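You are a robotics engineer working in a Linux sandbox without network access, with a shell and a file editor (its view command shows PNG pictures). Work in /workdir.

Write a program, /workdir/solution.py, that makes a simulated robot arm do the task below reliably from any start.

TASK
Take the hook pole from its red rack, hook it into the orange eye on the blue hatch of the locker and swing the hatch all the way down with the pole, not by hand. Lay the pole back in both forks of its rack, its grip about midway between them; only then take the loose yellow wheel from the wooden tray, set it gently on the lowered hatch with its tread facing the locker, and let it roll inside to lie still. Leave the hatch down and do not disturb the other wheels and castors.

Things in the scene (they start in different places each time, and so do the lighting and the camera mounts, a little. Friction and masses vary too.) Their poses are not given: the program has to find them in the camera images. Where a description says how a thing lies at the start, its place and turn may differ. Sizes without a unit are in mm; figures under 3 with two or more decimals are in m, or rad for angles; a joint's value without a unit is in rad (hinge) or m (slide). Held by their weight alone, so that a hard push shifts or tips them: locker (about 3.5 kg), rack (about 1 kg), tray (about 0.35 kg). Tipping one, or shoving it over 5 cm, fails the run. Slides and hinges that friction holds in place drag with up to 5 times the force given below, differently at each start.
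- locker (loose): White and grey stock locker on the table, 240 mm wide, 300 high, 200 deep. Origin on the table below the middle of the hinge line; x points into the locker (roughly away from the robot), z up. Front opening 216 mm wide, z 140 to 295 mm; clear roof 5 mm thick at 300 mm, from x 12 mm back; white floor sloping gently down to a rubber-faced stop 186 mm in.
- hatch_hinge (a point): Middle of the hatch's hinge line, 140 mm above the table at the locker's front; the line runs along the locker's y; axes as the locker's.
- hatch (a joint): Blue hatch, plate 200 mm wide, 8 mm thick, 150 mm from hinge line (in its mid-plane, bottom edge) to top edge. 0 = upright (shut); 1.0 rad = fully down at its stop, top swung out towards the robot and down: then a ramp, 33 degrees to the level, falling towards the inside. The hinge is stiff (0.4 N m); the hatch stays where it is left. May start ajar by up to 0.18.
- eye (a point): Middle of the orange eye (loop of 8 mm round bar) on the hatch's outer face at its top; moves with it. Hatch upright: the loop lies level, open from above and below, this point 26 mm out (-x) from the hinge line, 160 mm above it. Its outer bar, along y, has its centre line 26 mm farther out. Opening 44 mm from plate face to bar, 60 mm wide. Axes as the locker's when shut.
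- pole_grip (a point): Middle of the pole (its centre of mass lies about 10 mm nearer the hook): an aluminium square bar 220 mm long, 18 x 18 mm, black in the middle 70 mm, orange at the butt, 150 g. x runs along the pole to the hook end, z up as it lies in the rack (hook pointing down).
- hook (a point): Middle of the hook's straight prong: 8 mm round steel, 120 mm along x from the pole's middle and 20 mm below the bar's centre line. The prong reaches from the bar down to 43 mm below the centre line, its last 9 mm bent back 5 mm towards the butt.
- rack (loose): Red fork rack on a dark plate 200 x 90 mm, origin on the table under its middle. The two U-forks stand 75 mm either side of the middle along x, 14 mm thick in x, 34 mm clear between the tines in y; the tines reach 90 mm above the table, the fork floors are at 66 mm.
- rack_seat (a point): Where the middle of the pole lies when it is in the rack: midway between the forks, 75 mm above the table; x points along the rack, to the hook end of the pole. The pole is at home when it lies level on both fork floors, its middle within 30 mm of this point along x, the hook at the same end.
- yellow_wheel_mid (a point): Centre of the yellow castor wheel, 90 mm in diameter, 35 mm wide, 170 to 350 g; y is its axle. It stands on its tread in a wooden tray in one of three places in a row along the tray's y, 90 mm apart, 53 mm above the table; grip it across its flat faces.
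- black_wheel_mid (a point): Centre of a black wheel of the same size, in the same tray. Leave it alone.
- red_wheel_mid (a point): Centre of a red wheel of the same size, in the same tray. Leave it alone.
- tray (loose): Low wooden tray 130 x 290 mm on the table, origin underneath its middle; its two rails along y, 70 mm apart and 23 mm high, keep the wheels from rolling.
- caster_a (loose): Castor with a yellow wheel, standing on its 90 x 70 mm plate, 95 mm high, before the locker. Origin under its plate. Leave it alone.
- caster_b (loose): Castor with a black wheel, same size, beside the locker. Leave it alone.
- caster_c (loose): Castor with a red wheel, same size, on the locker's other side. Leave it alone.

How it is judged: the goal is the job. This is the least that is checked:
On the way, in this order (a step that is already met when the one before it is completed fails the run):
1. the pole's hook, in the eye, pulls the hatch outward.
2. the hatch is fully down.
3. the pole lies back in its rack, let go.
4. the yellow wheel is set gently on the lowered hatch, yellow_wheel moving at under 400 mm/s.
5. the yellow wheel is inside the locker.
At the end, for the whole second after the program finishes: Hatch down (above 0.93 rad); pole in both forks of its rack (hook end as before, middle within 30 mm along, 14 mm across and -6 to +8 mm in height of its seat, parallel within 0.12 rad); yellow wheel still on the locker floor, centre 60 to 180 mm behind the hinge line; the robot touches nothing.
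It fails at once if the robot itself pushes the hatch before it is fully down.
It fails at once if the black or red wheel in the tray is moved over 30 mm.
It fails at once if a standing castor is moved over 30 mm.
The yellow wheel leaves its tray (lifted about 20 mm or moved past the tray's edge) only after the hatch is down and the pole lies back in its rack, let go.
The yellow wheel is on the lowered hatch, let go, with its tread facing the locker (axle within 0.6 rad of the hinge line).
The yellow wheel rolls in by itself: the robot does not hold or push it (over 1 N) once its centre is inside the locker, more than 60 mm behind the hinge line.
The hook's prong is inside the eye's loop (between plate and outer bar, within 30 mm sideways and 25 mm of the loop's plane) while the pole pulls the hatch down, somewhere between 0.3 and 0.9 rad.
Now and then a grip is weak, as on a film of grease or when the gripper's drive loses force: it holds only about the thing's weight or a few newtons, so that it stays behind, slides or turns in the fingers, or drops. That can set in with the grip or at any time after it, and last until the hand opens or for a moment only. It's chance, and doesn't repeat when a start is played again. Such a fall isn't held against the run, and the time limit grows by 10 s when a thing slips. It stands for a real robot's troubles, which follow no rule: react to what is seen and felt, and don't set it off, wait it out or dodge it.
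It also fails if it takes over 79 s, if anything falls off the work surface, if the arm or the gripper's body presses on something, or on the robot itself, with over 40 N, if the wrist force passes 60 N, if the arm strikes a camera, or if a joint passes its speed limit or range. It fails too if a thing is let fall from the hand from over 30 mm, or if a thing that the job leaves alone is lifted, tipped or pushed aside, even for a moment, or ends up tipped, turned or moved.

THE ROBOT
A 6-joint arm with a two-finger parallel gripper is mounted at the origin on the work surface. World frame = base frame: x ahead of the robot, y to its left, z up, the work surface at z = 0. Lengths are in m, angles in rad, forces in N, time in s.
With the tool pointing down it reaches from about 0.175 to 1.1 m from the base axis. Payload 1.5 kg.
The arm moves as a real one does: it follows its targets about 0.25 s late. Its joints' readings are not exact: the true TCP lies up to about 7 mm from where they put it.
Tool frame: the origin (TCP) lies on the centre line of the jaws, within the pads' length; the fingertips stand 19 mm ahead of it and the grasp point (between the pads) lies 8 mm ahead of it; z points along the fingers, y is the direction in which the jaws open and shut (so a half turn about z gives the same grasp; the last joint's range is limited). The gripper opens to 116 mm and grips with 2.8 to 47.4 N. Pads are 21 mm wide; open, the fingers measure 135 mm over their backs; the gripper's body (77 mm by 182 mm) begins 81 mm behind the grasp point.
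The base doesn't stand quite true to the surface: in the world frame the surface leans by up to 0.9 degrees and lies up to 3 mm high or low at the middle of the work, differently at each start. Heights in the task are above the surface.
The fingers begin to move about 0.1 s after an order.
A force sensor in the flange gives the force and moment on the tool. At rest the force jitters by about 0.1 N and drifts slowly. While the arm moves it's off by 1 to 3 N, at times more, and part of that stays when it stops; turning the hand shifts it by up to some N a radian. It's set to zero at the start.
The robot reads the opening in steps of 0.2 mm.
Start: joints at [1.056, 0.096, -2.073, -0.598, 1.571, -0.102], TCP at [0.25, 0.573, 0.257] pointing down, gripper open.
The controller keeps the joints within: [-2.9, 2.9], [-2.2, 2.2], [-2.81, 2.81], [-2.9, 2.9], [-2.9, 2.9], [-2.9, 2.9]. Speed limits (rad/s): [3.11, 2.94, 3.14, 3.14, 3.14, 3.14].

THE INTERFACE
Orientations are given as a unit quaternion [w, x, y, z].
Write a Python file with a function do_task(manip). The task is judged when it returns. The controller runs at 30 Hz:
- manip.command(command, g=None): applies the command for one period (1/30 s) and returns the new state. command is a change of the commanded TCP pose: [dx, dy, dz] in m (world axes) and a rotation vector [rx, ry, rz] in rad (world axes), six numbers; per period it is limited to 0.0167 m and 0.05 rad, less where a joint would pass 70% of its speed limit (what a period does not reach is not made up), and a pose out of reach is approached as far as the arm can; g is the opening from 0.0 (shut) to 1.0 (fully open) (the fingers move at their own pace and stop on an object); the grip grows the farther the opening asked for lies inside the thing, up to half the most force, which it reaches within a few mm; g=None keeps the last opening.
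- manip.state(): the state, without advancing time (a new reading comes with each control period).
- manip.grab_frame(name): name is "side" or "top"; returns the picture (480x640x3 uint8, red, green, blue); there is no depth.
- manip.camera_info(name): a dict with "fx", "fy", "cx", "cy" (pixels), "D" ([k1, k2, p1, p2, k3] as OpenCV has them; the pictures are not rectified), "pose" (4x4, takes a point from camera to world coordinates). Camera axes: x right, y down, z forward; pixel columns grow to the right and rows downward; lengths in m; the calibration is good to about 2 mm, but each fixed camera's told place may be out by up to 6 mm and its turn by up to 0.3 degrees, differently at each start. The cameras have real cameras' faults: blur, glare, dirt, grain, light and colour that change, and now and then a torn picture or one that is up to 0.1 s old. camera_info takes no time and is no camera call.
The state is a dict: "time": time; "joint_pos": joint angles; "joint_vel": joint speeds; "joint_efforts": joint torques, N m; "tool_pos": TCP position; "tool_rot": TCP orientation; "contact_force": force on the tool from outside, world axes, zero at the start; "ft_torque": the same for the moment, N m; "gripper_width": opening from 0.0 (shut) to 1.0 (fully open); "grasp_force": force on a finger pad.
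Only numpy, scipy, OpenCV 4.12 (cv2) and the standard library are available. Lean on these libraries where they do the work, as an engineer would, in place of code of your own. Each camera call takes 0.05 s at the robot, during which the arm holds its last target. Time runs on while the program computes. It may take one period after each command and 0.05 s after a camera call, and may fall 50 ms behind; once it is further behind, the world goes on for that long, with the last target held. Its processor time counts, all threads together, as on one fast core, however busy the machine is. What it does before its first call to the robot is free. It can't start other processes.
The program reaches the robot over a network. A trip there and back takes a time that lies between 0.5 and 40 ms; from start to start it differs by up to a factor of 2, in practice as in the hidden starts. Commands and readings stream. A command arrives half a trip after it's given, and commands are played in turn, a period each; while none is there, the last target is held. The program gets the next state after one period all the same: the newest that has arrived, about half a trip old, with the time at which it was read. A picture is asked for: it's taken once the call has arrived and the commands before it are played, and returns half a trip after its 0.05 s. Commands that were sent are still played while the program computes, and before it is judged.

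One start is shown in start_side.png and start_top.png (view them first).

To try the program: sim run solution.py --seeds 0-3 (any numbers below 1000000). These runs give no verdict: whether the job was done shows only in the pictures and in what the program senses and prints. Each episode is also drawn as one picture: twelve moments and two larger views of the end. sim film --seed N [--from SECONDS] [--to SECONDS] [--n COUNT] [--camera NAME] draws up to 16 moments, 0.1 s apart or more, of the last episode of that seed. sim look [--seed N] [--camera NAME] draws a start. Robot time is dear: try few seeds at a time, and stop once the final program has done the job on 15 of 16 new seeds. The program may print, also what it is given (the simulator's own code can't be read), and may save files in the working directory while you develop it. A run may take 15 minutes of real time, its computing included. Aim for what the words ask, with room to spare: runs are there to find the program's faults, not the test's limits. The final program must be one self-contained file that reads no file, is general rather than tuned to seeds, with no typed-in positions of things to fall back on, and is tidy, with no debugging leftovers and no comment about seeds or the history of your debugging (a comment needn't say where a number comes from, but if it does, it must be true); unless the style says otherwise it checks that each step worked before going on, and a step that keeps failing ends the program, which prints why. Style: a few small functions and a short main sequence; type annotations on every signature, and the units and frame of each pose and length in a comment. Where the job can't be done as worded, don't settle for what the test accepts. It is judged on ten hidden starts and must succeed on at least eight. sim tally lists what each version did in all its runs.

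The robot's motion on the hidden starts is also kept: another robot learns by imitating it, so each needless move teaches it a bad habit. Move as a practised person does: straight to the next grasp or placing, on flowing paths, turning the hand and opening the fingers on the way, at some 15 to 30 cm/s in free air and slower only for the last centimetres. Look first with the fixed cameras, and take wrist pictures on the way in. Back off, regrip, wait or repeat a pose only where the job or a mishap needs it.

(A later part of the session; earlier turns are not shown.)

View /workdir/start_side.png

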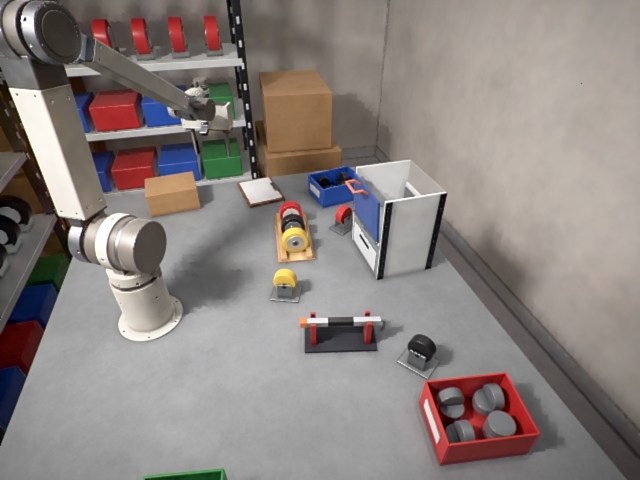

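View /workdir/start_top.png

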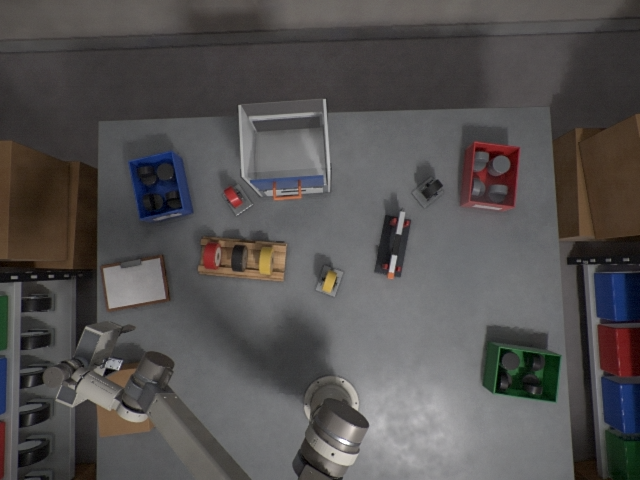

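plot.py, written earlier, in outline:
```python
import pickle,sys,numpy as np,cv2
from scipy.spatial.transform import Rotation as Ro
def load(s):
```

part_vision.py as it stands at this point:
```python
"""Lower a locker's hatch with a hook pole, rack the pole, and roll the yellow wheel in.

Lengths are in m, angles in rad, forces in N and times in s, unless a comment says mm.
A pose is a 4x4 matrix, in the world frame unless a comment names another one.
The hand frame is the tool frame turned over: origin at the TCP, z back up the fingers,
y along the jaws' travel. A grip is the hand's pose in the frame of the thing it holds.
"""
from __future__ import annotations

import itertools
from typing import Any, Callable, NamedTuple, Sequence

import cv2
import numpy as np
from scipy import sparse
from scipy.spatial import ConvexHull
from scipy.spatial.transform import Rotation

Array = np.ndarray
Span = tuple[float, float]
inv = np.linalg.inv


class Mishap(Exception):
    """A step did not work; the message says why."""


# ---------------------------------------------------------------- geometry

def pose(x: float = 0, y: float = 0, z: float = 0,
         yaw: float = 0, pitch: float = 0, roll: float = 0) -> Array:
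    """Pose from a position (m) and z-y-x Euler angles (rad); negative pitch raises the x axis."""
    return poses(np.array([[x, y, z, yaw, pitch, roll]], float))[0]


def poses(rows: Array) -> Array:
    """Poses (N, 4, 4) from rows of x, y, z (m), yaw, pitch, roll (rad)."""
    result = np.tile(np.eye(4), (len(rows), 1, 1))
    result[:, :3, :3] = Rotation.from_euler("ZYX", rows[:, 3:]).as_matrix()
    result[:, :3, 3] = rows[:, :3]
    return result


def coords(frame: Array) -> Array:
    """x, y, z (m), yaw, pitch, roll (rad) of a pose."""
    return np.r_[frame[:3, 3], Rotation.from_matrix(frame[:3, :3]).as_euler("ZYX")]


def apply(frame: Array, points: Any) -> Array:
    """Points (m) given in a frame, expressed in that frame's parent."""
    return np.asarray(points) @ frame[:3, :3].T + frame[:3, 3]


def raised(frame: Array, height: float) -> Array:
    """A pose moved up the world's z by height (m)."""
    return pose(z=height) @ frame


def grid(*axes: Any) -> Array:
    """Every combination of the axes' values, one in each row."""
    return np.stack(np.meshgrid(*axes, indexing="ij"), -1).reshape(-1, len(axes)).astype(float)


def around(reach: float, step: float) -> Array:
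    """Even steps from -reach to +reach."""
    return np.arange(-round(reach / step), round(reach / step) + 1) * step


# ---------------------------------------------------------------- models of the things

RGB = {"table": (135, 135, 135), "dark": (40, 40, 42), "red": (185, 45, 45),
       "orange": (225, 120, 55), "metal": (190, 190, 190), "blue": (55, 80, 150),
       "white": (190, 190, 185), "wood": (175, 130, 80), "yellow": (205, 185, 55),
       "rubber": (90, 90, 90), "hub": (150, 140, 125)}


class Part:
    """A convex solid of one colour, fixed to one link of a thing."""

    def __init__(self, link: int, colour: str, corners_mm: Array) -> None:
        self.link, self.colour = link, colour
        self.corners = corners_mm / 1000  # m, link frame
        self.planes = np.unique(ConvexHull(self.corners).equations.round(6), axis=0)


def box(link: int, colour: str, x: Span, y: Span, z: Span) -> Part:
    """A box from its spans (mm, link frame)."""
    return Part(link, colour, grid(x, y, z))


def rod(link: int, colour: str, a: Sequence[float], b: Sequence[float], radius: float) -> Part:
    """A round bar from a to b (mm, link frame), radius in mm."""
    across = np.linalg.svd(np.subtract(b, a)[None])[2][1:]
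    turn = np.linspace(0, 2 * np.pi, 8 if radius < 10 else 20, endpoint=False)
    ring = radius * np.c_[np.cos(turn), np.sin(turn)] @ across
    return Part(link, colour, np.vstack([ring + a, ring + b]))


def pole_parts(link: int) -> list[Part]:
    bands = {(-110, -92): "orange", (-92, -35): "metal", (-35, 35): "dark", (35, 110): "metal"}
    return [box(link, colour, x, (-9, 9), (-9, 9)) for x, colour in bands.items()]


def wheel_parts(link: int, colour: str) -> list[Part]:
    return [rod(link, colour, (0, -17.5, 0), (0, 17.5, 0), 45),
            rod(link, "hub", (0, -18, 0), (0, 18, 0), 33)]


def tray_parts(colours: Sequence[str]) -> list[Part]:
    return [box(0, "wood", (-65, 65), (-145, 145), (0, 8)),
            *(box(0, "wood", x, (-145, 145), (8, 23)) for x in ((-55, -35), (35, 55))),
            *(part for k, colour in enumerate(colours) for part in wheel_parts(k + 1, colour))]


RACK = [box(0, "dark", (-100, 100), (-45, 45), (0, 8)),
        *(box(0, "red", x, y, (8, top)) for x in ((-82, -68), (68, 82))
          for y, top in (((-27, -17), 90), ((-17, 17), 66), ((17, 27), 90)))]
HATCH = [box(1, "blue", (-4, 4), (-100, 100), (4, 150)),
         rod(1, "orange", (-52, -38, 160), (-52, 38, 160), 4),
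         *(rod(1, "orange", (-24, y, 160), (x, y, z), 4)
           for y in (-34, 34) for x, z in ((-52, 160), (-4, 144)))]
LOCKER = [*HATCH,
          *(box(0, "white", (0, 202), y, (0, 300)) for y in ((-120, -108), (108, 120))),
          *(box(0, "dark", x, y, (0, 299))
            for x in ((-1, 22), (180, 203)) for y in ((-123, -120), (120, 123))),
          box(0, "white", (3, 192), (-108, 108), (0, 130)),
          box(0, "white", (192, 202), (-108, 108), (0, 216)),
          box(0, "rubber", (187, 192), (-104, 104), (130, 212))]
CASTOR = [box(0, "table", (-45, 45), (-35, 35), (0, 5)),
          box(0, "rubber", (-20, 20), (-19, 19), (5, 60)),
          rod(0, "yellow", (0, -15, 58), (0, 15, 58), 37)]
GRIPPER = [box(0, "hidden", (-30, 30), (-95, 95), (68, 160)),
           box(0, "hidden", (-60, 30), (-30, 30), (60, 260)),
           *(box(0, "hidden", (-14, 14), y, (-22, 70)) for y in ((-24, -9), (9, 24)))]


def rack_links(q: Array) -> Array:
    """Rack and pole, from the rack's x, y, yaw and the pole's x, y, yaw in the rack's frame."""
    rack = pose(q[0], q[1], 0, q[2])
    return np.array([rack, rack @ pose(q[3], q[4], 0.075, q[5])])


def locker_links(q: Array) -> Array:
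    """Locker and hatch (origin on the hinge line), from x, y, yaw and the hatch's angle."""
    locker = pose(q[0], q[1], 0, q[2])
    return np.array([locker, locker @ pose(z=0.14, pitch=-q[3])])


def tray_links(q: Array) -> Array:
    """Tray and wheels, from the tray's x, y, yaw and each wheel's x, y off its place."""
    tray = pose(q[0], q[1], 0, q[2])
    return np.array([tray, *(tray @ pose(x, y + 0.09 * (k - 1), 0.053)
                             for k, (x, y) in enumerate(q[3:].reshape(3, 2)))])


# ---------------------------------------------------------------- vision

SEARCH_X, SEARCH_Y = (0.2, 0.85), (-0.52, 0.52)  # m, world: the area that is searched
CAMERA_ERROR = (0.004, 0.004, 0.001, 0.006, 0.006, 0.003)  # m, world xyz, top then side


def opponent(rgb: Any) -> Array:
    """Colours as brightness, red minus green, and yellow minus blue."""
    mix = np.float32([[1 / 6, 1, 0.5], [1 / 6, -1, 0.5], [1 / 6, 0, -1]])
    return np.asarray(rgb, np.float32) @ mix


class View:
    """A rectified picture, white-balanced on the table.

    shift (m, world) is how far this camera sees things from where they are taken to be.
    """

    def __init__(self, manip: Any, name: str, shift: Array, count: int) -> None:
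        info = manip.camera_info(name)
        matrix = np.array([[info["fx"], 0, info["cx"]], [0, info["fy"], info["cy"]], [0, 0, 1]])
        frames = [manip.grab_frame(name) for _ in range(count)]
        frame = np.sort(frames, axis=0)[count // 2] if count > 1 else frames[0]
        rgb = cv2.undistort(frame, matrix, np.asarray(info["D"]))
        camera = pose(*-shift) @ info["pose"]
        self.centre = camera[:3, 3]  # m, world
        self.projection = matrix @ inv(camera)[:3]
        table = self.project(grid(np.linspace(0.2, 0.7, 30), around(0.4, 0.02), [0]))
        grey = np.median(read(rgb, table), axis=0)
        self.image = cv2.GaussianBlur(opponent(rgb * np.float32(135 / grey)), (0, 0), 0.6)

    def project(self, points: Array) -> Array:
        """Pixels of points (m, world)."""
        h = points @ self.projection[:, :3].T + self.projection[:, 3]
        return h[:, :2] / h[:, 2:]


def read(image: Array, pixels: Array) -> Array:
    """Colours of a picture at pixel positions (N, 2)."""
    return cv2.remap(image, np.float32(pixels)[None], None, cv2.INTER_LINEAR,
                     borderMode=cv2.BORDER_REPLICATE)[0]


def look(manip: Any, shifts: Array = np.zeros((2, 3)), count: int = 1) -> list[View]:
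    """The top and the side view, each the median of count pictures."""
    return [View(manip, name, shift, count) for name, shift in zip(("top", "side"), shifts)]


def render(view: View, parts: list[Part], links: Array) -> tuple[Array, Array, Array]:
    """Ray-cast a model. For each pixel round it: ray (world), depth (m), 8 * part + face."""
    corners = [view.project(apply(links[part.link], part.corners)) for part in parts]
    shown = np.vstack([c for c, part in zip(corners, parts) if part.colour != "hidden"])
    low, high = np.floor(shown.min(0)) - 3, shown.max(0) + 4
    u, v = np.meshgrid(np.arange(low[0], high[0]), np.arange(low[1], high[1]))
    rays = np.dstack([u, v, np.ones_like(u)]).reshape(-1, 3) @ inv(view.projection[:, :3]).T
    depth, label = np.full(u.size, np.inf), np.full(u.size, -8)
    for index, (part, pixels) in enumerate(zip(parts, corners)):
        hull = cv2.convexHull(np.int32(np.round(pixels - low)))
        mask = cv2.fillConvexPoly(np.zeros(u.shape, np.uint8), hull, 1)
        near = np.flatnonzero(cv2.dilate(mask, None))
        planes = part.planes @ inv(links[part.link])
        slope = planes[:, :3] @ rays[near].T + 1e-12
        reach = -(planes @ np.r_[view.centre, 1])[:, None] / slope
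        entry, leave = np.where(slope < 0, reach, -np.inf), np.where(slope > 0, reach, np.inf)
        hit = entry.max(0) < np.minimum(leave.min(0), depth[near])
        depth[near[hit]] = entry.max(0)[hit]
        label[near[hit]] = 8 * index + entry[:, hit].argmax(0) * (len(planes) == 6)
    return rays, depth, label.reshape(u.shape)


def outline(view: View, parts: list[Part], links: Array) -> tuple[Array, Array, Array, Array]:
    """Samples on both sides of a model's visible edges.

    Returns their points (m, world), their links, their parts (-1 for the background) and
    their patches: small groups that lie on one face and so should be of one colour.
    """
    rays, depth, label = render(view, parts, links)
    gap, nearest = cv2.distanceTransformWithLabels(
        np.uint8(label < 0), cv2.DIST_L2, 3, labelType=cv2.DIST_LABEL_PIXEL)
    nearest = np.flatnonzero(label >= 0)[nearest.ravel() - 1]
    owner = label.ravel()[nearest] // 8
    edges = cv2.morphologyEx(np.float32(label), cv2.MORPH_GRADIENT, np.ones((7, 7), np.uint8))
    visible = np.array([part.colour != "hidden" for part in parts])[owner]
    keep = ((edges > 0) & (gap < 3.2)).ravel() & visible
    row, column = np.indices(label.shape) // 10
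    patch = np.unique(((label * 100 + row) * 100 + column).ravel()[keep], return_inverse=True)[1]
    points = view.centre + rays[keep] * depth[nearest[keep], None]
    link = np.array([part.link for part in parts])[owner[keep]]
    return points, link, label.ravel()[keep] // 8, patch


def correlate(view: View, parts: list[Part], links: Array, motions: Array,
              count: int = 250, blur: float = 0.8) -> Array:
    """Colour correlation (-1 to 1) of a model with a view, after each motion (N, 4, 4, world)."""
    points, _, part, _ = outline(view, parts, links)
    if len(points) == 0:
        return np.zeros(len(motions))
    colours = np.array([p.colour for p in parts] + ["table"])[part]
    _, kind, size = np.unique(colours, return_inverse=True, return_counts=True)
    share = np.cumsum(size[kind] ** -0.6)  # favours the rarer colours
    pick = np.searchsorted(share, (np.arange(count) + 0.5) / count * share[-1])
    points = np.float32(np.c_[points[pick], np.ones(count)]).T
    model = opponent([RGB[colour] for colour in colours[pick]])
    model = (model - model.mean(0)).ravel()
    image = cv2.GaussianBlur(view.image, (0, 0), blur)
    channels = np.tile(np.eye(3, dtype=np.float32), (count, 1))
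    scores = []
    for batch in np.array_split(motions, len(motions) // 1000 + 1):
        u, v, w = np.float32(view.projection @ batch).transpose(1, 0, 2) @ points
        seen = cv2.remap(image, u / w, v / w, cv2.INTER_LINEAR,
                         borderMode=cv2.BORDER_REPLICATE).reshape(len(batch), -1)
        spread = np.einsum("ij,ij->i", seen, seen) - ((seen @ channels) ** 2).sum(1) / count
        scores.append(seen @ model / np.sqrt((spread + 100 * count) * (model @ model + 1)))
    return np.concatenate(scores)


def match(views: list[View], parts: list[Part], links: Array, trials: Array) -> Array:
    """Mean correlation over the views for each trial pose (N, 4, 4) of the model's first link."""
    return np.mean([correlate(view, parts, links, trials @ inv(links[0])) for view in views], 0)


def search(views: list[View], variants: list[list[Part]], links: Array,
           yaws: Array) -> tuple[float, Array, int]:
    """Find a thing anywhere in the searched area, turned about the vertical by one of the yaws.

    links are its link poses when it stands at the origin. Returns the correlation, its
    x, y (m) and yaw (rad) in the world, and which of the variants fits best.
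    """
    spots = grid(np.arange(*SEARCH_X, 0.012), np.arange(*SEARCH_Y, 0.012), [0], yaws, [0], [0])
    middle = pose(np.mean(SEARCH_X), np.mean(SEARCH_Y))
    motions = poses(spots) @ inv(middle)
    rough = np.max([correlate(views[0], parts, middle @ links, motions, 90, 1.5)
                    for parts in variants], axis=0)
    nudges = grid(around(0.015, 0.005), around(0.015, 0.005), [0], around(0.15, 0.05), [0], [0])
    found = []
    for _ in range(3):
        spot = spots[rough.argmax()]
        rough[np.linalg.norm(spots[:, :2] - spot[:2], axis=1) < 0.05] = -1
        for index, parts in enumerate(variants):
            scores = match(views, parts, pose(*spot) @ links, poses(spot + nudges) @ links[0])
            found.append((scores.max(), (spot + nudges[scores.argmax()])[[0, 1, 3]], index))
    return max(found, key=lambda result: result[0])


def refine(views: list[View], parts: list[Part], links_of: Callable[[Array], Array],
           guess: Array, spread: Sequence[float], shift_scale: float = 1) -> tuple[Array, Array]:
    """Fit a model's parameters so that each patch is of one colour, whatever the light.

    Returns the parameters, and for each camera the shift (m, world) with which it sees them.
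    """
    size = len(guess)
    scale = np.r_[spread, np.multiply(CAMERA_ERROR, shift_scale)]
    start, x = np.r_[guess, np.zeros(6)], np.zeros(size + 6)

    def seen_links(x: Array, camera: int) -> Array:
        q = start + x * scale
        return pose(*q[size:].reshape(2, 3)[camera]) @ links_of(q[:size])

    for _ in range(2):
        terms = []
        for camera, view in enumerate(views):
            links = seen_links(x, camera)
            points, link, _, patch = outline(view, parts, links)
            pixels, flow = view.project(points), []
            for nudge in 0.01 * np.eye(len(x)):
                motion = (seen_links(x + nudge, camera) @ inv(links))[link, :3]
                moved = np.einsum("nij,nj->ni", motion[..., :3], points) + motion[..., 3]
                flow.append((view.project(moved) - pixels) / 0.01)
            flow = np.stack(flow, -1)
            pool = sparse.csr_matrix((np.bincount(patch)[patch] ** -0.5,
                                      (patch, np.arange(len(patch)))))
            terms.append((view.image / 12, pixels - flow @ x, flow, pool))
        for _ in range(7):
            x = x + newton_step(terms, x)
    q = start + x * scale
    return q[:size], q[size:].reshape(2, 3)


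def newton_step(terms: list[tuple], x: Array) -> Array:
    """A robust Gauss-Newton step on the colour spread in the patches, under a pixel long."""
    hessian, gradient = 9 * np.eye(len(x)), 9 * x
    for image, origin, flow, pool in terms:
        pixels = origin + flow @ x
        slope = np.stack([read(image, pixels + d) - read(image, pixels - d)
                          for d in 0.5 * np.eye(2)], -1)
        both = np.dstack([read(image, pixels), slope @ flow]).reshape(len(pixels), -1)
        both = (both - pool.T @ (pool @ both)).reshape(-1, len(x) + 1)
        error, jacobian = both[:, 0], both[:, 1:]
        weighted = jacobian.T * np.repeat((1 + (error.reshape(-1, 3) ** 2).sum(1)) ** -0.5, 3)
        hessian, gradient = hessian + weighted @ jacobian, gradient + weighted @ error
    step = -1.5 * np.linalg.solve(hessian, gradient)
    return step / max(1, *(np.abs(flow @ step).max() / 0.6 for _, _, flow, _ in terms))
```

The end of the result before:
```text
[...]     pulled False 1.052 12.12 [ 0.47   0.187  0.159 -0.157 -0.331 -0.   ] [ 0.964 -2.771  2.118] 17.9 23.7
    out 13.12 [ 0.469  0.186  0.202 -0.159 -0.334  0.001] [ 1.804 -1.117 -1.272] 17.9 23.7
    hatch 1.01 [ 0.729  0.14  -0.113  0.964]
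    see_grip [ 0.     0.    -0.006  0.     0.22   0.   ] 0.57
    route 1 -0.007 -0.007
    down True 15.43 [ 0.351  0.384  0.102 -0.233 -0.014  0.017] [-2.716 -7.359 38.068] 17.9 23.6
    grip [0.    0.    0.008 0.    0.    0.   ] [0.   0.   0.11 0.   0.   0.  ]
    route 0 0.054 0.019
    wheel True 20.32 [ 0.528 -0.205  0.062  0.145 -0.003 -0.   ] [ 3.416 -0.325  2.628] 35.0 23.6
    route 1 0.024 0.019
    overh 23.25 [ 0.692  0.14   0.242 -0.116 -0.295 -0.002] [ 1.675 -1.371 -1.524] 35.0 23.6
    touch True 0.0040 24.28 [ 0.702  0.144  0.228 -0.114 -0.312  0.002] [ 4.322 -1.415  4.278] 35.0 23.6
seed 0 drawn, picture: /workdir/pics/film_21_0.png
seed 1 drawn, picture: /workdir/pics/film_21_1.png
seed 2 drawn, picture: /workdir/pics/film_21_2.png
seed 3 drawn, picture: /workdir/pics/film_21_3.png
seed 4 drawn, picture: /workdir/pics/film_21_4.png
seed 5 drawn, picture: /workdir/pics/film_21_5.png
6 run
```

```bash
cd /workdir; python3 plot.py 0 3 17; cat > t7.py <<'E'
from plot import *
np.set_printoptions(precision=4,suppress=True,linewidth=200)
for s,t0,t1 in((0,14.2,15.3),(4,14.9,16),(5,14.5,15.4)):
    D,fr,_=load(s); t=D['time']; k0=np.argmax(D['grasp_force']>20)
    print(s)
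    for k in range(k0-4,k0+5): print('  %.2f'%t[k],(D['gripper_width'][k]*116).round(1),D['contact_force'][k]-D['contact_force'][k0-7],D['ft_torque'][k]-D['ft_torque'][k0-7])
    for k in np.flatnonzero((t>t0)&(t<t1))[::3]: print('%.2f'%t[k],(D['tool_pos'][k]-D['tool_pos'][k0])*1000,D['contact_force'][k],D['ft_torque'][k])
E
python3 t7.py; sim film --seed 0 --from 14.6 --to 16.5 --n 4 --camera top
```

View /workdir/plot.png

```text
0
  4.31 30.8 [ 0.4042 -0.4253 -0.172 ] [-0.0849 -0.0124 -0.0025]
  4.34 26.4 [ 0.126  -0.4283  0.147 ] [-0.065   0.0052 -0.007 ]
  4.38 22.0 [-1.7757 -1.9406  2.6754] [-0.6761  0.2305 -0.0346]
  4.41 17.9 [ 2.3869 -1.0645  0.6953] [-0.0129 -0.3118  0.0008]
  4.44 17.9 [ 0.1344 -0.5178  0.4784] [-0.0847  0.0312  0.0054]
  4.47 17.9 [-0.4254 -0.2222  1.7335] [-0.1138  0.0887  0.0137]
  4.51 17.9 [-0.529  -0.6027  1.7963] [-0.1029  0.1126  0.0043]
  4.54 17.9 [-0.7464 -0.4834  2.2871] [-0.0994  0.1323  0.0139]
  4.58 17.9 [-0.7348 -0.4967  2.5826] [-0.1194  0.1469  0.0034]
14.23 [  9.9054 -99.4786 102.8206] [ 7.091  -7.6088 -0.5631] [-0.2612 -0.1375 -0.1331]
14.33 [  7.6281 -71.9934  98.7713] [ 7.6299 -7.2976  0.0365] [-0.2556 -0.171  -0.1155]
14.43 [  5.7172 -45.8094  94.4458] [ 7.412  -6.7057 -1.9048] [-0.2123 -0.211  -0.0971]
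14.53 [  4.3932 -24.4996  88.3648] [ 7.9602 -6.0844 -0.1902] [-0.1786 -0.2192 -0.0988]
14.63 [  1.9589 -11.9701  77.471 ] [ 7.361  -7.0603 -1.6   ] [-0.1967 -0.2143 -0.1001]
14.73 [ 0.547  -5.431  64.4481] [ 7.3153 -7.0038 -0.7753] [-0.2086 -0.2516 -0.0871]
14.83 [-0.1474 -2.2994 51.0314] [ 6.693  -6.8662 -1.7723] [-0.2382 -0.254  -0.0903]
14.93 [ 0.1326 -0.3122 39.5277] [ 7.2888 -7.0608 -1.7697] [-0.2258 -0.2474 -0.0899]
15.03 [ 1.2324  1.2133 30.3872] [ 7.3454 -7.2902 -1.3109] [-0.227  -0.2477 -0.0917]
15.13 [ 2.2222  2.3761 23.6853] [  0.4308 -11.7241  24.0702] [-0.8526  0.9997 -0.0682]
15.23 [ 5.3547  4.9589 23.1373] [  1.5686 -11.468   38.2976] [-0.7222  0.907  -0.1052]
4
  4.49 31.9 [ 0.0728  0.2049 -0.0331] [ 0.0015  0.0014 -0.0174]
  4.53 27.5 [0.2044 0.1589 0.2353] [ 0.0072  0.003  -0.0092]
  4.56 23.2 [ 0.1217 -0.1487 -0.03  ] [-0.0433 -0.0096 -0.0043]
  4.59 18.8 [ 0.2918 -0.3297  0.0931] [-0.0702 -0.0088 -0.0147]
  4.62 17.9 [-0.6034  0.0343  1.3708] [ 0.0348  0.0941 -0.0184]
  4.66 17.9 [-0.0957 -0.0436  1.4248] [-0.0205  0.1254 -0.0272]
  4.69 17.9 [-0.3775  0.0505  1.594 ] [-0.0316  0.1119 -0.0103]
  4.72 17.9 [-0.6424 -0.0784  1.9908] [-0.0228  0.1335 -0.0091]
  4.76 17.9 [-0.3677  0.055   2.2365] [-0.0347  0.143  -0.0073]
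5
  4.38 31.9 [ 0.3661 -0.4921  0.3133] [-0.003  -0.0309 -0.0127]
  4.41 27.5 [ 0.3201 -0.4458  0.671 ] [-0.0908 -0.0055 -0.0081]
  4.44 23.2 [ 0.2258 -0.6163  0.5706] [-0.0738  0.0059 -0.0092]
  4.47 18.8 [-1.8536 -1.3297  3.4132] [-0.4893  0.3048 -0.0273]
  4.51 17.9 [ 0.1567  0.6237 -0.9601] [ 0.075  -0.0219 -0.0099]
  4.54 17.9 [0.2551 0.3028 0.1926] [ 0.0396  0.0163 -0.0049]
  4.58 17.9 [-0.4004 -0.4021  2.0074] [-0.0849  0.1318 -0.0072]
  4.61 17.9 [-0.3647 -0.5098  1.65  ] [-0.093   0.1113 -0.012 ]
  4.64 17.9 [-0.3916 -0.6379  1.7429] [-0.0852  0.1141 -0.0102]
14.53 [ 13.8793 -49.9085 121.4199] [ 2.8221 -1.483  -0.0332] [-0.0934 -0.0899 -0.1284]
14.63 [  7.0021 -30.8428 112.0231] [ 4.5616 -1.8335  0.2146] [-0.0741 -0.1654 -0.1276]
14.73 [  2.6465 -17.3801  96.6617] [ 4.5786 -0.6069 -0.7396] [-0.062  -0.2114 -0.1215]
14.83 [ 1.3593 -8.488  81.3298] [ 4.5183 -2.0849 -0.3289] [-0.0622 -0.2402 -0.1242]
14.93 [ 0.6276 -3.9318 66.0392] [ 4.1476 -2.0778 -1.4435] [-0.1093 -0.2195 -0.1276]
15.03 [ 1.1597 -0.9525 52.5971] [ 4.5486 -0.7554 -1.3143] [-0.1061 -0.2525 -0.149 ]
15.13 [ 2.1149  1.0647 41.3516] [ 4.43   -2.3273  0.4944] [-0.1809 -0.1501 -0.1156]
15.23 [ 3.359   2.9367 32.809 ] [ 3.6973 -2.6996  2.1159] [-0.1576  0.104  -0.0818]
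15.33 [ 3.4509  3.2823 25.1354] [ 5.6665 -1.7006  1.3024] [-0.0181 -0.1541 -0.1586]
picture: /workdir/pics/part_1_0.png
```

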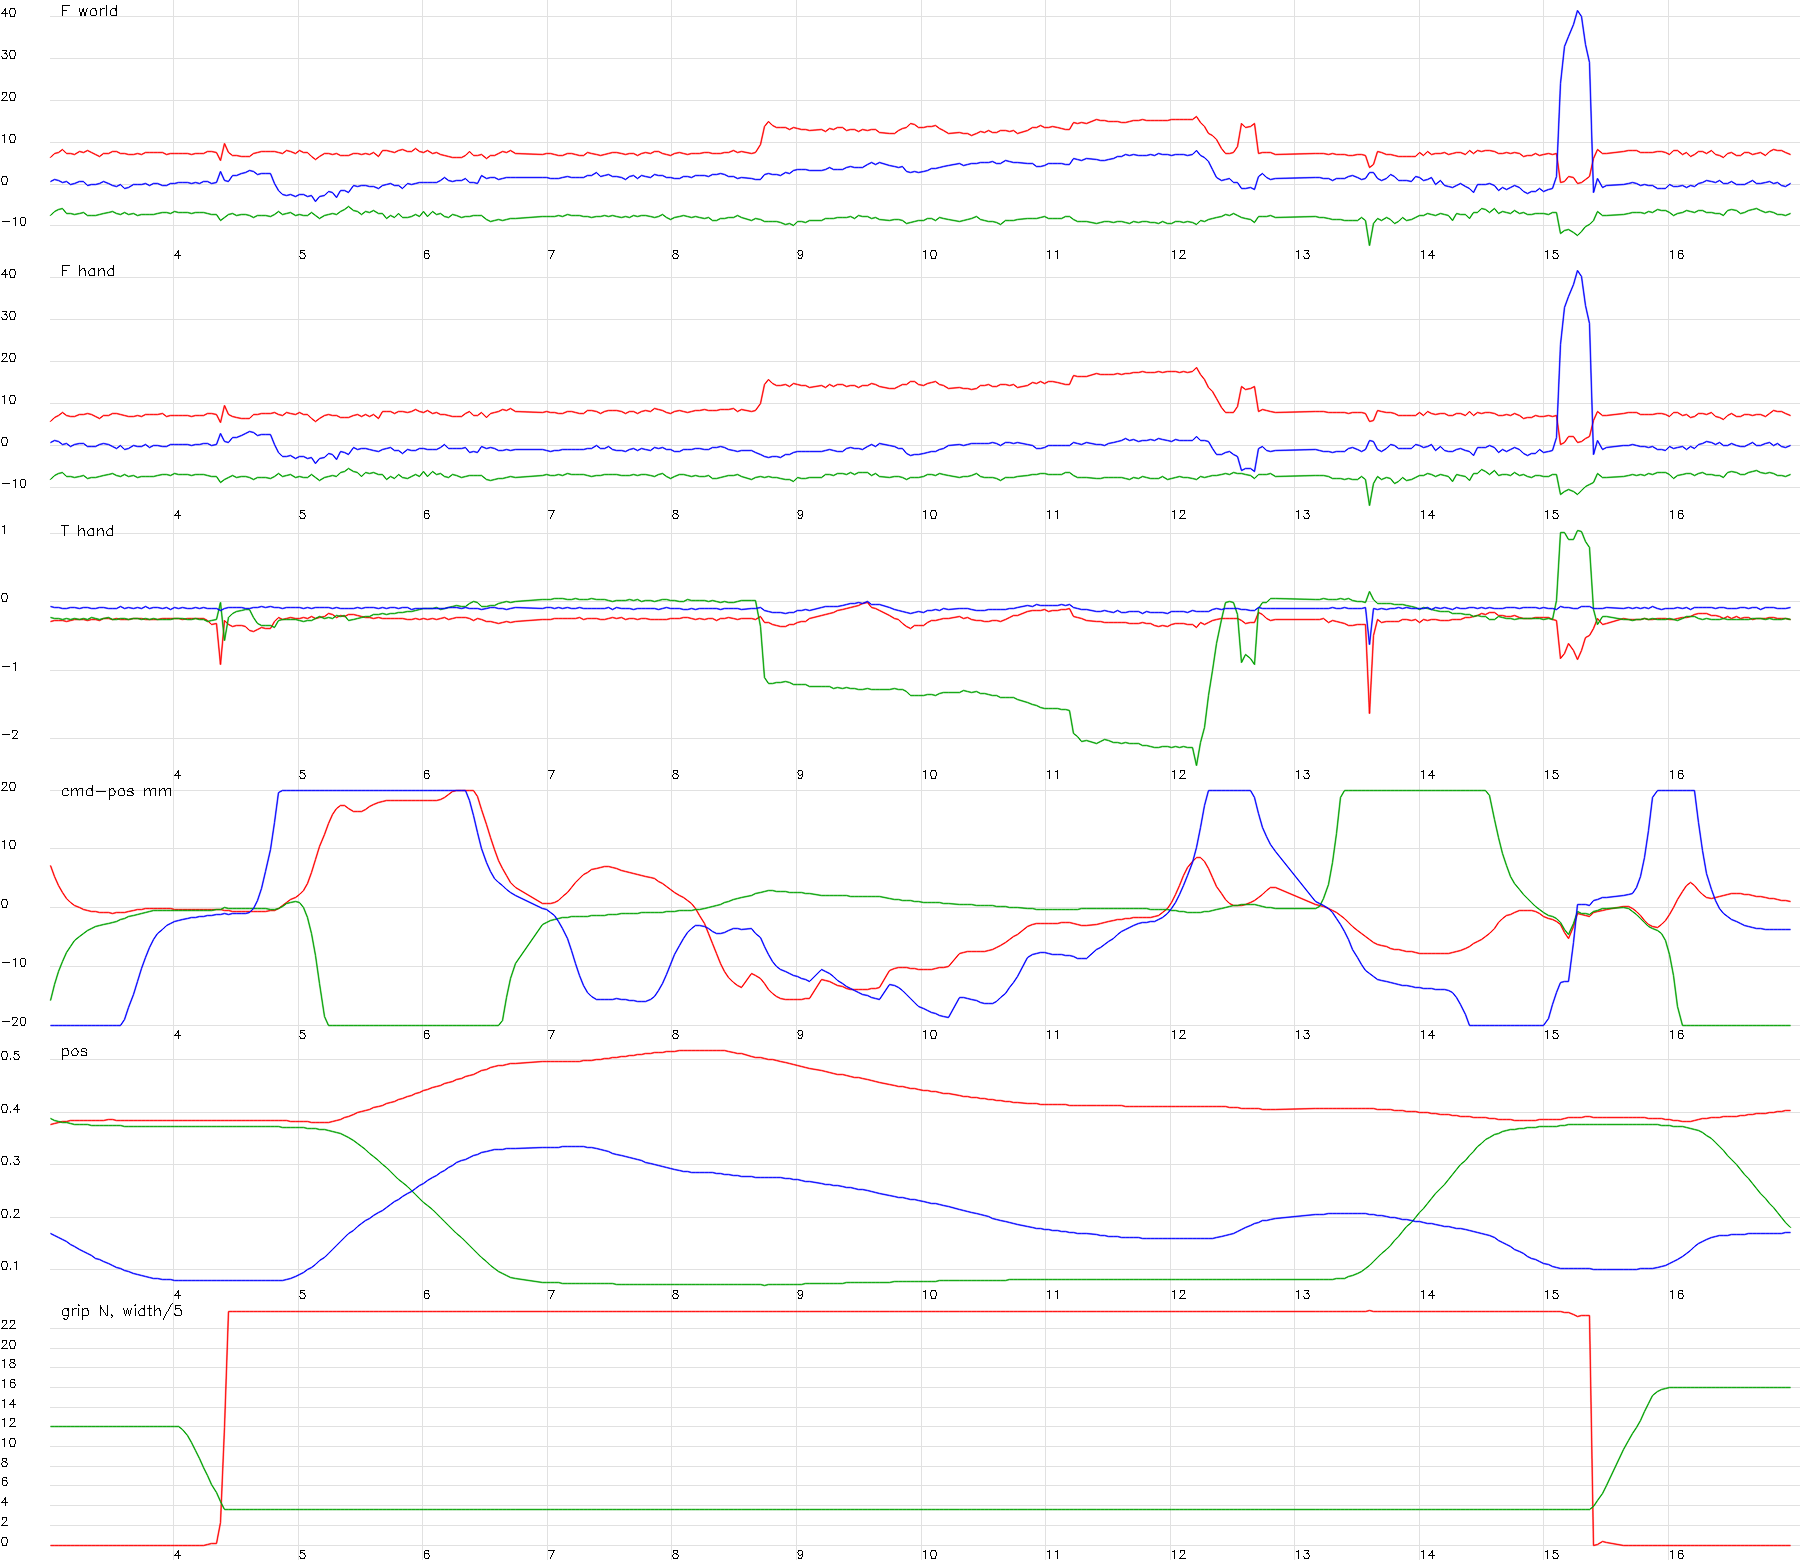

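```bash
cd /workdir; cat > ov2.py <<'E'
import pickle,sys,numpy as np,cv2,importlib,time
np.set_printoptions(precision=3,suppress=True,linewidth=200)
import os
S=importlib.import_module(os.environ.get('MOD','p2'))
cv2.setNumThreads(1)
class Fake:
    def __init__(s,info,frames): s.info=info; s.f={c:list(frames[c]) for c in frames}
    def camera_info(s,c): return s.info[c]
    def grab_frame(s,c): return s.f[c].pop(0) if len(s.f[c])>1 else s.f[c][0]
def start(i):
    if os.path.exists(f'data/s{i}.pkl'):
        d=pickle.load(open(f'data/s{i}.pkl','rb')); return Fake({c:d[c+'_info'] for c in('top','side')},{c:d[c] for c in('top','side')})
    _,fr,info=pickle.load(open(f'logs/s{i}.pkl','rb')); return Fake(info,{c:[f[2] for f in fr if f[0]==c][:3] for c in info})
def hand(st):
    M=np.eye(4); M[:3,:3]=S.Rotation.from_quat(st['tool_rot'],scalar_first=True).as_matrix()@np.diag([1,-1,-1]); M[:3,3]=st['tool_pos']; return M
def pairs(i,d='logs'):
    _,fr,info=pickle.load(open(f'{d}/s{i}.pkl','rb')); fr=fr[6:]
    return [(hand(b[1]),(lambda a=a,b=b:Fake(info,{'top':[a[2]],'side':[b[2]]})),b[1]) for a,b in zip(fr,fr[1:]) if a[0]=='top' and b[0]=='side']
def overlay(view,parts,links,Z=4,n=120,shift=np.zeros(3)):
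    import copy
    links=S.pose(*shift)@np.array(links)
    uv=view.project(np.vstack([S.apply(links[p.link],p.corners) for p in parts]))
    lo=np.round((uv.min(0)+uv.max(0))/2-n/2)
    A=np.array([[Z,0,-lo[0]*Z],[0,Z,-lo[1]*Z],[0,0,1.]])
    rgb=view.image@np.linalg.inv(S.opponent(np.eye(3)))
    im=cv2.warpAffine(np.clip(rgb*1.15,0,255).astype(np.uint8),A[:2],(n*Z,n*Z),flags=cv2.INTER_CUBIC)
    v=copy.copy(view); v.projection=A@view.projection
    rays,_,g=S.render(v,parts,links)
    e=((g!=np.roll(g,1,0))|(g!=np.roll(g,1,1))).ravel()
    p=np.round(v.project(v.centre+rays[e])).astype(int); p=p[((p>=0)&(p<n*Z)).all(1)]
    im[p[:,1],p[:,0]]=(0,255,0); return im[:,:,::-1]
E
cat > t8.py <<'E'
from ov2 import *
ims=[]
for i in range(12):
    V=S.look(start(i),count=3)
    sc,spot,_=S.search(V,[S.LOCKER],S.locker_links([0,0,0,.09]),S.around(.6,.15))
    q=np.r_[spot,.09]; print(i,'%.2f'%sc,spot,end=' ')
    q,sh=S.refine(V,S.LOCKER,S.locker_links,q,[.02,.02,.1,.1]); print(q,(sh.ravel()*1000).round(0))
    if i in(0,1,3,5): ims.append(np.vstack([overlay(v,S.LOCKER,S.locker_links(q),3,150,s) for v,s in zip(V,sh)]))
cv2.imwrite('a.png',np.hstack(ims))
E
export OMP_NUM_THREADS=1 OPENBLAS_NUM_THREADS=1; python3 t8.py
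```

View /workdir/a.png

```text
0 0.50 [ 0.668  0.056 -0.05 ] [ 0.676  0.057 -0.092  0.125] [ 1.  2. -0. -2. -4. -2.]
1 0.56 [0.728 0.027 0.15 ] [0.731 0.033 0.174 0.109] [-1. -2. -0.  3.  6.  0.]
2 0.54 [ 0.692  0.08  -0.1  ] [ 0.696  0.083 -0.105  0.122] [-0. -3.  1.  1.  8. -5.]
3 0.53 [ 0.709 -0.131  0.   ] [ 0.706 -0.134  0.02   0.134] [-1.  3.  0.  1. -6.  7.]
4 0.79 [ 0.721 -0.033 -0.1  ] [ 0.725 -0.034 -0.102  0.107] [-1. -1. -0.  2.  1. -3.]
5 0.44 [ 0.738  0.15  -0.15 ] [ 0.734  0.145 -0.157  0.063] [-2.  2. -0.  3. -5.  6.]
6 0.61 [ 0.709 -0.045  0.   ] [ 0.71  -0.042 -0.037  0.088] [-2. -4.  0.  4.  9. -6.]
7 0.60 [ 0.711  0.02  -0.1  ] [ 0.711  0.021 -0.066  0.082] [-1. -4.  0.  1. 10. -5.]
8 0.58 [0.649 0.099 0.05 ] [0.651 0.099 0.001 0.11 ] [ 1.  4. -0. -3. -8. -0.]
9 0.57 [ 0.687 -0.119  0.1  ] [ 0.687 -0.12   0.08   0.061] [ 1.  1. -0. -2. -2. -4.]
10 0.63 [ 0.747  0.008 -0.1  ] [ 0.748  0.01  -0.086  0.085] [ 0. -2. -0. -0.  5.  1.]
11 0.49 [ 0.666 -0.1   -0.1  ] [ 0.67  -0.098 -0.104  0.128] [ 2. -1.  0. -3.  3.  2.]
```

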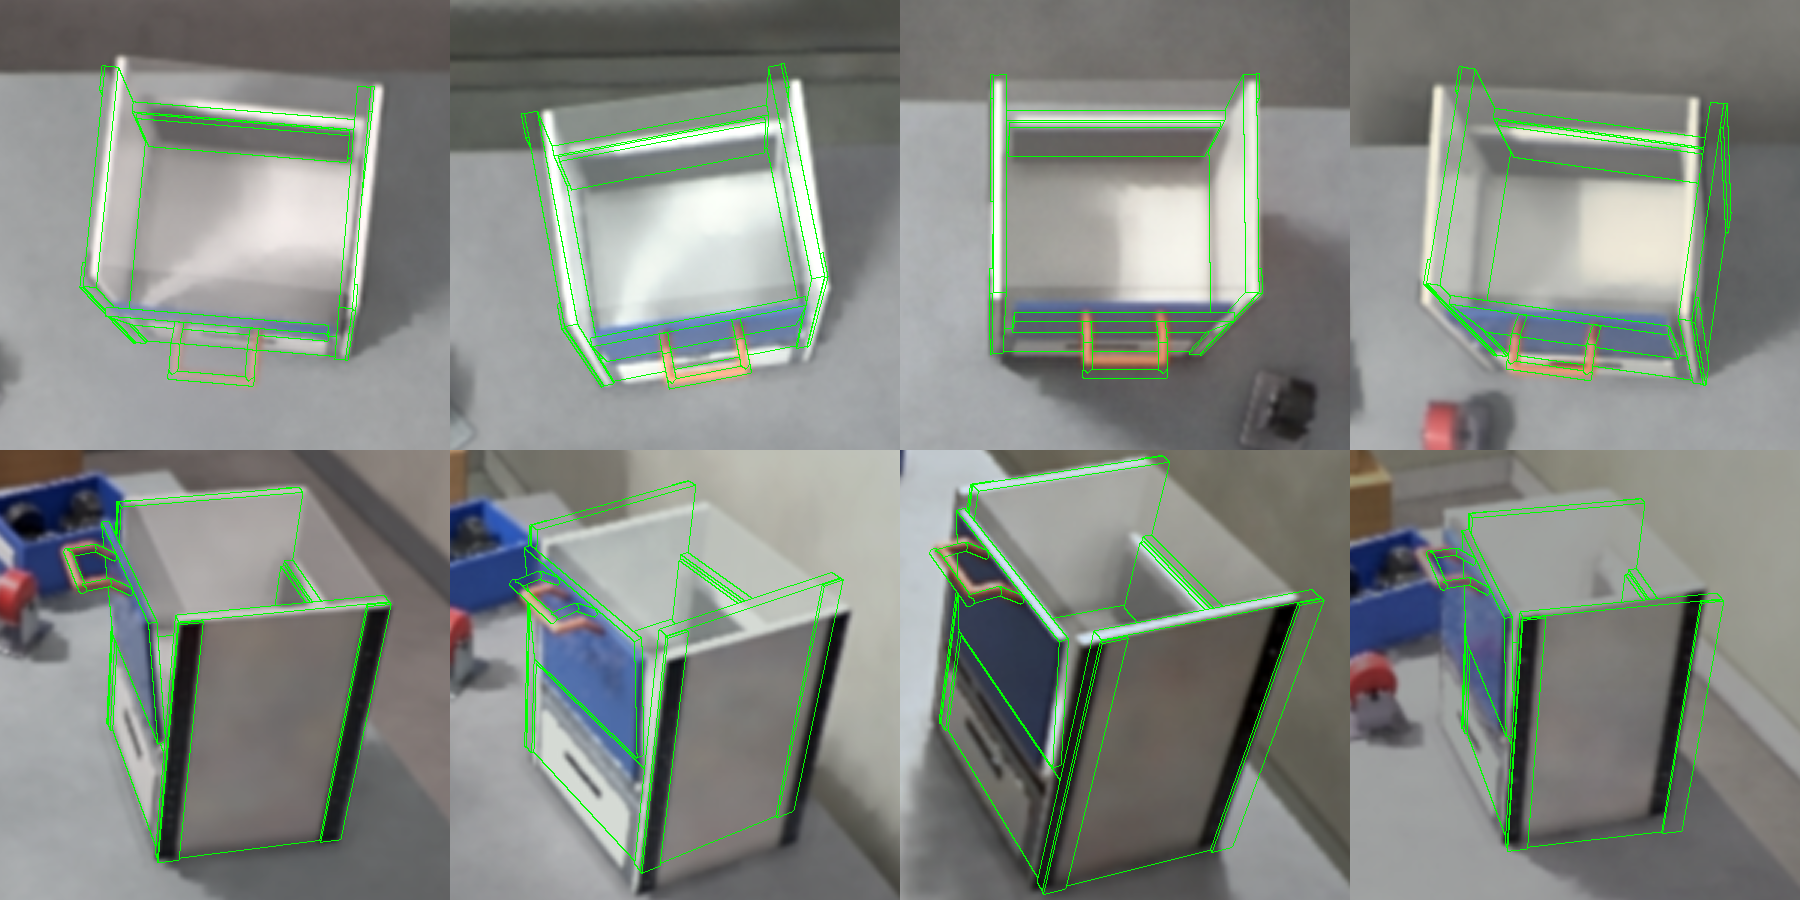

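```bash
cd /workdir; python3 - <<'E'
s=open('part_vision.py').read()
a=s.index('def refine(')
s=s[:a]+'''def contrast(image: Array, pixels: Array, patch: Array, cell: Array) -> tuple[float, Array]:
    """How much of the colour variance in each cell lies between its patches, and the gradient
    of that with respect to the samples' pixel positions. It needs no knowledge of the light."""
    def mean(values: Array, group: Array) -> Array:
        sums = [np.bincount(group, column) / np.bincount(group) for column in values.T]
        return np.transpose(sums)[group]

    colours = read(image, pixels)
    total = colours - mean(colours, cell)
    between = mean(total, patch)
    variance = mean((total ** 2).sum(1, keepdims=True), cell) + 60  # plus a floor for grain
    share = mean((between ** 2).sum(1, keepdims=True), cell) / variance
    slopes = np.stack([read(image, pixels + d) - read(image, pixels - d) for d in np.eye(2) / 2], -1)
    return share.sum(), np.einsum("nc,ncd->nd", 2 * (between - share * total) / variance, slopes)


def refine(views: list[View], parts: list[Part], links_of: Callable[[Array], Array],
           guess: Array, spread: Sequence[float], shift_scale: float = 1) -> tuple[Array, Array]:
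    """Fit a model's parameters, known to about spread, so that its edges lie on the pictures'.

    Returns the parameters, and for each camera the shift (m, world) with which it sees them.
    """
    size = len(guess)
    scale = np.r_[spread, np.multiply(CAMERA_ERROR, shift_scale)]
    start, x = np.r_[guess, np.zeros(6)], np.zeros(size + 6)

    def seen_links(x: Array, camera: int) -> Array:
        q = start + x * scale
        return pose(*q[size:].reshape(2, 3)[camera]) @ links_of(q[:size])

    for _ in range(2):
        terms = []
        for camera, view in enumerate(views):
            links = seen_links(x, camera)
            points, link, part, patch, cell = outline(view, parts, links)
            pixels, flow = view.project(points), []
            for nudge in 0.01 * np.eye(len(x)):
                motion = (seen_links(x + nudge, camera) @ inv(links))[link, :3]
                moved = np.einsum("nij,nj->ni", motion[..., :3], points) + motion[..., 3]
                flow.append((view.project(moved) - pixels).ravel() / 0.01)
            terms += [(view.image, pixels, np.transpose(flow), patch, cell)] * (len(points) > 0)
        x = climb(terms, x)
    q = start + x * scale
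    return q[:size], q[size:].reshape(2, 3)


def climb(terms: list[tuple], x: Array) -> Array:
    """Maximise the contrast near x (parameters in units of their spread), under a weak prior."""
    curvature = 10 * np.eye(len(x)) + sum(0.1 * flow.T @ flow for _, _, flow, _, _ in terms)
    whiten = inv(np.linalg.cholesky(curvature)).T

    def cost(y: Array) -> tuple[float, Array]:
        step = whiten @ y
        value, gradient = 5 * (x + step) @ (x + step), 10 * (x + step)
        for image, pixels, flow, patch, cell in terms:
            gain, pull = contrast(image, pixels + (flow @ step).reshape(-1, 2), patch, cell)
            value, gradient = value - gain, gradient - pull.ravel() @ flow
        return value, gradient @ whiten

    fit = minimize(cost, np.zeros(len(x)), jac=True, method="L-BFGS-B", options={"maxfun": 14, "maxls": 5})
    return x + whiten @ fit.x


'''
s=s.replace("from scipy import sparse\n","from scipy.optimize import minimize\n")
s=s.replace("""    row, column = np.indices(label.shape) // 10
    patch = np.unique(((label * 100 + row) * 100 + column).ravel()[keep], return_inverse=True)[1]
""","""    row, column = np.indices(label.shape) // 10
    cell = np.unique((1000 * row + column).ravel()[keep], return_inverse=True)[1]
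    patch = np.unique(1000 * cell + label.ravel()[keep], return_inverse=True)[1]
""").replace("label.ravel()[keep] // 8, patch","label.ravel()[keep] // 8, patch, cell").replace("-> tuple[Array, Array, Array, Array]:","-> tuple[Array, ...]:")
s=s.replace("""their parts (-1 for the background) and
    their patches: small groups that lie on one face and so should be of one colour.""","""their parts (-1 for the background),
    their patches and their cells: a cell is a 10 px square, a patch one face's share of it.""")
s=s.replace("points, _, part, _ = outline","points, _, part, _, _ = outline")
open('part_vision.py','w').write(s)
E
cat part_vision.py part_task.py > p2.py
cat > t8.py <<'E'
from ov2 import *
ims=[]; rng=np.random.default_rng(0)
for i in range(12):
    V=S.look(start(i),count=3)
    sc,spot,_=S.search(V,[S.LOCKER],S.locker_links([0,0,0,.09]),S.around(.6,.15))
    q0=np.r_[spot,.09]; print(i,'%.2f'%sc,spot,end=' '); t=time.process_time()
    q,sh=S.refine(V,S.LOCKER,S.locker_links,q0,[.02,.02,.1,.1]); t=time.process_time()-t
    Q=np.array([S.refine(V,S.LOCKER,S.locker_links,q+rng.uniform(-1,1,4)*[.005,.005,.05,.07],[.02,.02,.1,.1])[0] for _ in range(5)])
    print(q,(sh.ravel()*1000).round(0),np.abs(Q-q).max(0),'%.2f'%t)
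    if i in(0,1,3,5): ims.append(np.vstack([overlay(v,S.LOCKER,S.locker_links(q),3,150,s) for v,s in zip(V,sh)]))
cv2.imwrite('a.png',np.hstack(ims))
E
export OMP_NUM_THREADS=1 OPENBLAS_NUM_THREADS=1; python3 t8.py
```

View /workdir/a.png

```text
0 0.50 [ 0.668  0.056 -0.05 ] [ 0.679  0.053 -0.12   0.149] [ 2. -0.  1. -3.  0. -2.] [0.001 0.    0.004 0.005] 0.53
1 0.56 [0.728 0.027 0.15 ] [0.724 0.025 0.098 0.06 ] [ -3.   2.  -2.   7.  -5. -11.] [0.002 0.006 0.008 0.004] 0.56
2 0.54 [ 0.692  0.08  -0.1  ] [ 0.694  0.081 -0.095  0.114] [ 1. -1.  1. -2.  2.  0.] [0.001 0.001 0.004 0.054] 0.39
3 0.53 [ 0.709 -0.131  0.   ] [ 0.701 -0.129  0.02   0.047] [-0. -1.  1. -0.  2. -4.] [0.002 0.001 0.004 0.073] 0.49
4 0.79 [ 0.721 -0.033 -0.1  ] [ 0.724 -0.035 -0.103  0.105] [-1. -0. -1.  2.  1. -2.] [0.001 0.008 0.005 0.038] 0.40
5 0.44 [ 0.738  0.15  -0.15 ] [ 0.737  0.146 -0.152  0.098] [ 1.  1. -0. -3. -3.  8.] [0.008 0.011 0.101 0.048] 0.57
6 0.61 [ 0.709 -0.045  0.   ] [ 0.708 -0.043 -0.028  0.085] [-1. -3.  1.  2.  7. -4.] [0.015 0.011 0.015 0.095] 0.46
7 0.60 [ 0.711  0.02  -0.1  ] [ 0.711  0.021 -0.06   0.087] [ 0. -4. -0. -1.  9.  1.] [0.001 0.001 0.004 0.037] 0.40
8 0.58 [0.649 0.099 0.05 ] [0.662 0.105 0.069 0.169] [ 1.  0.  0. -2.  0. -4.] [0.001 0.008 0.005 0.008] 0.44
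9 0.57 [ 0.687 -0.119  0.1  ] [ 0.694 -0.119  0.066  0.122] [ 3. -1. -0. -6.  2. -6.] [0.003 0.004 0.009 0.053] 0.39
10 0.63 [ 0.747  0.008 -0.1  ] [ 0.748  0.011 -0.089  0.089] [-0. -3. -0.  0.  6.  0.] [0.001 0.    0.005 0.065] 0.35
11 0.49 [ 0.666 -0.1   -0.1  ] [ 0.671 -0.095 -0.124  0.109] [-1. -3.  0.  2.  7. -2.] [0.009 0.001 0.012 0.055] 0.60
```

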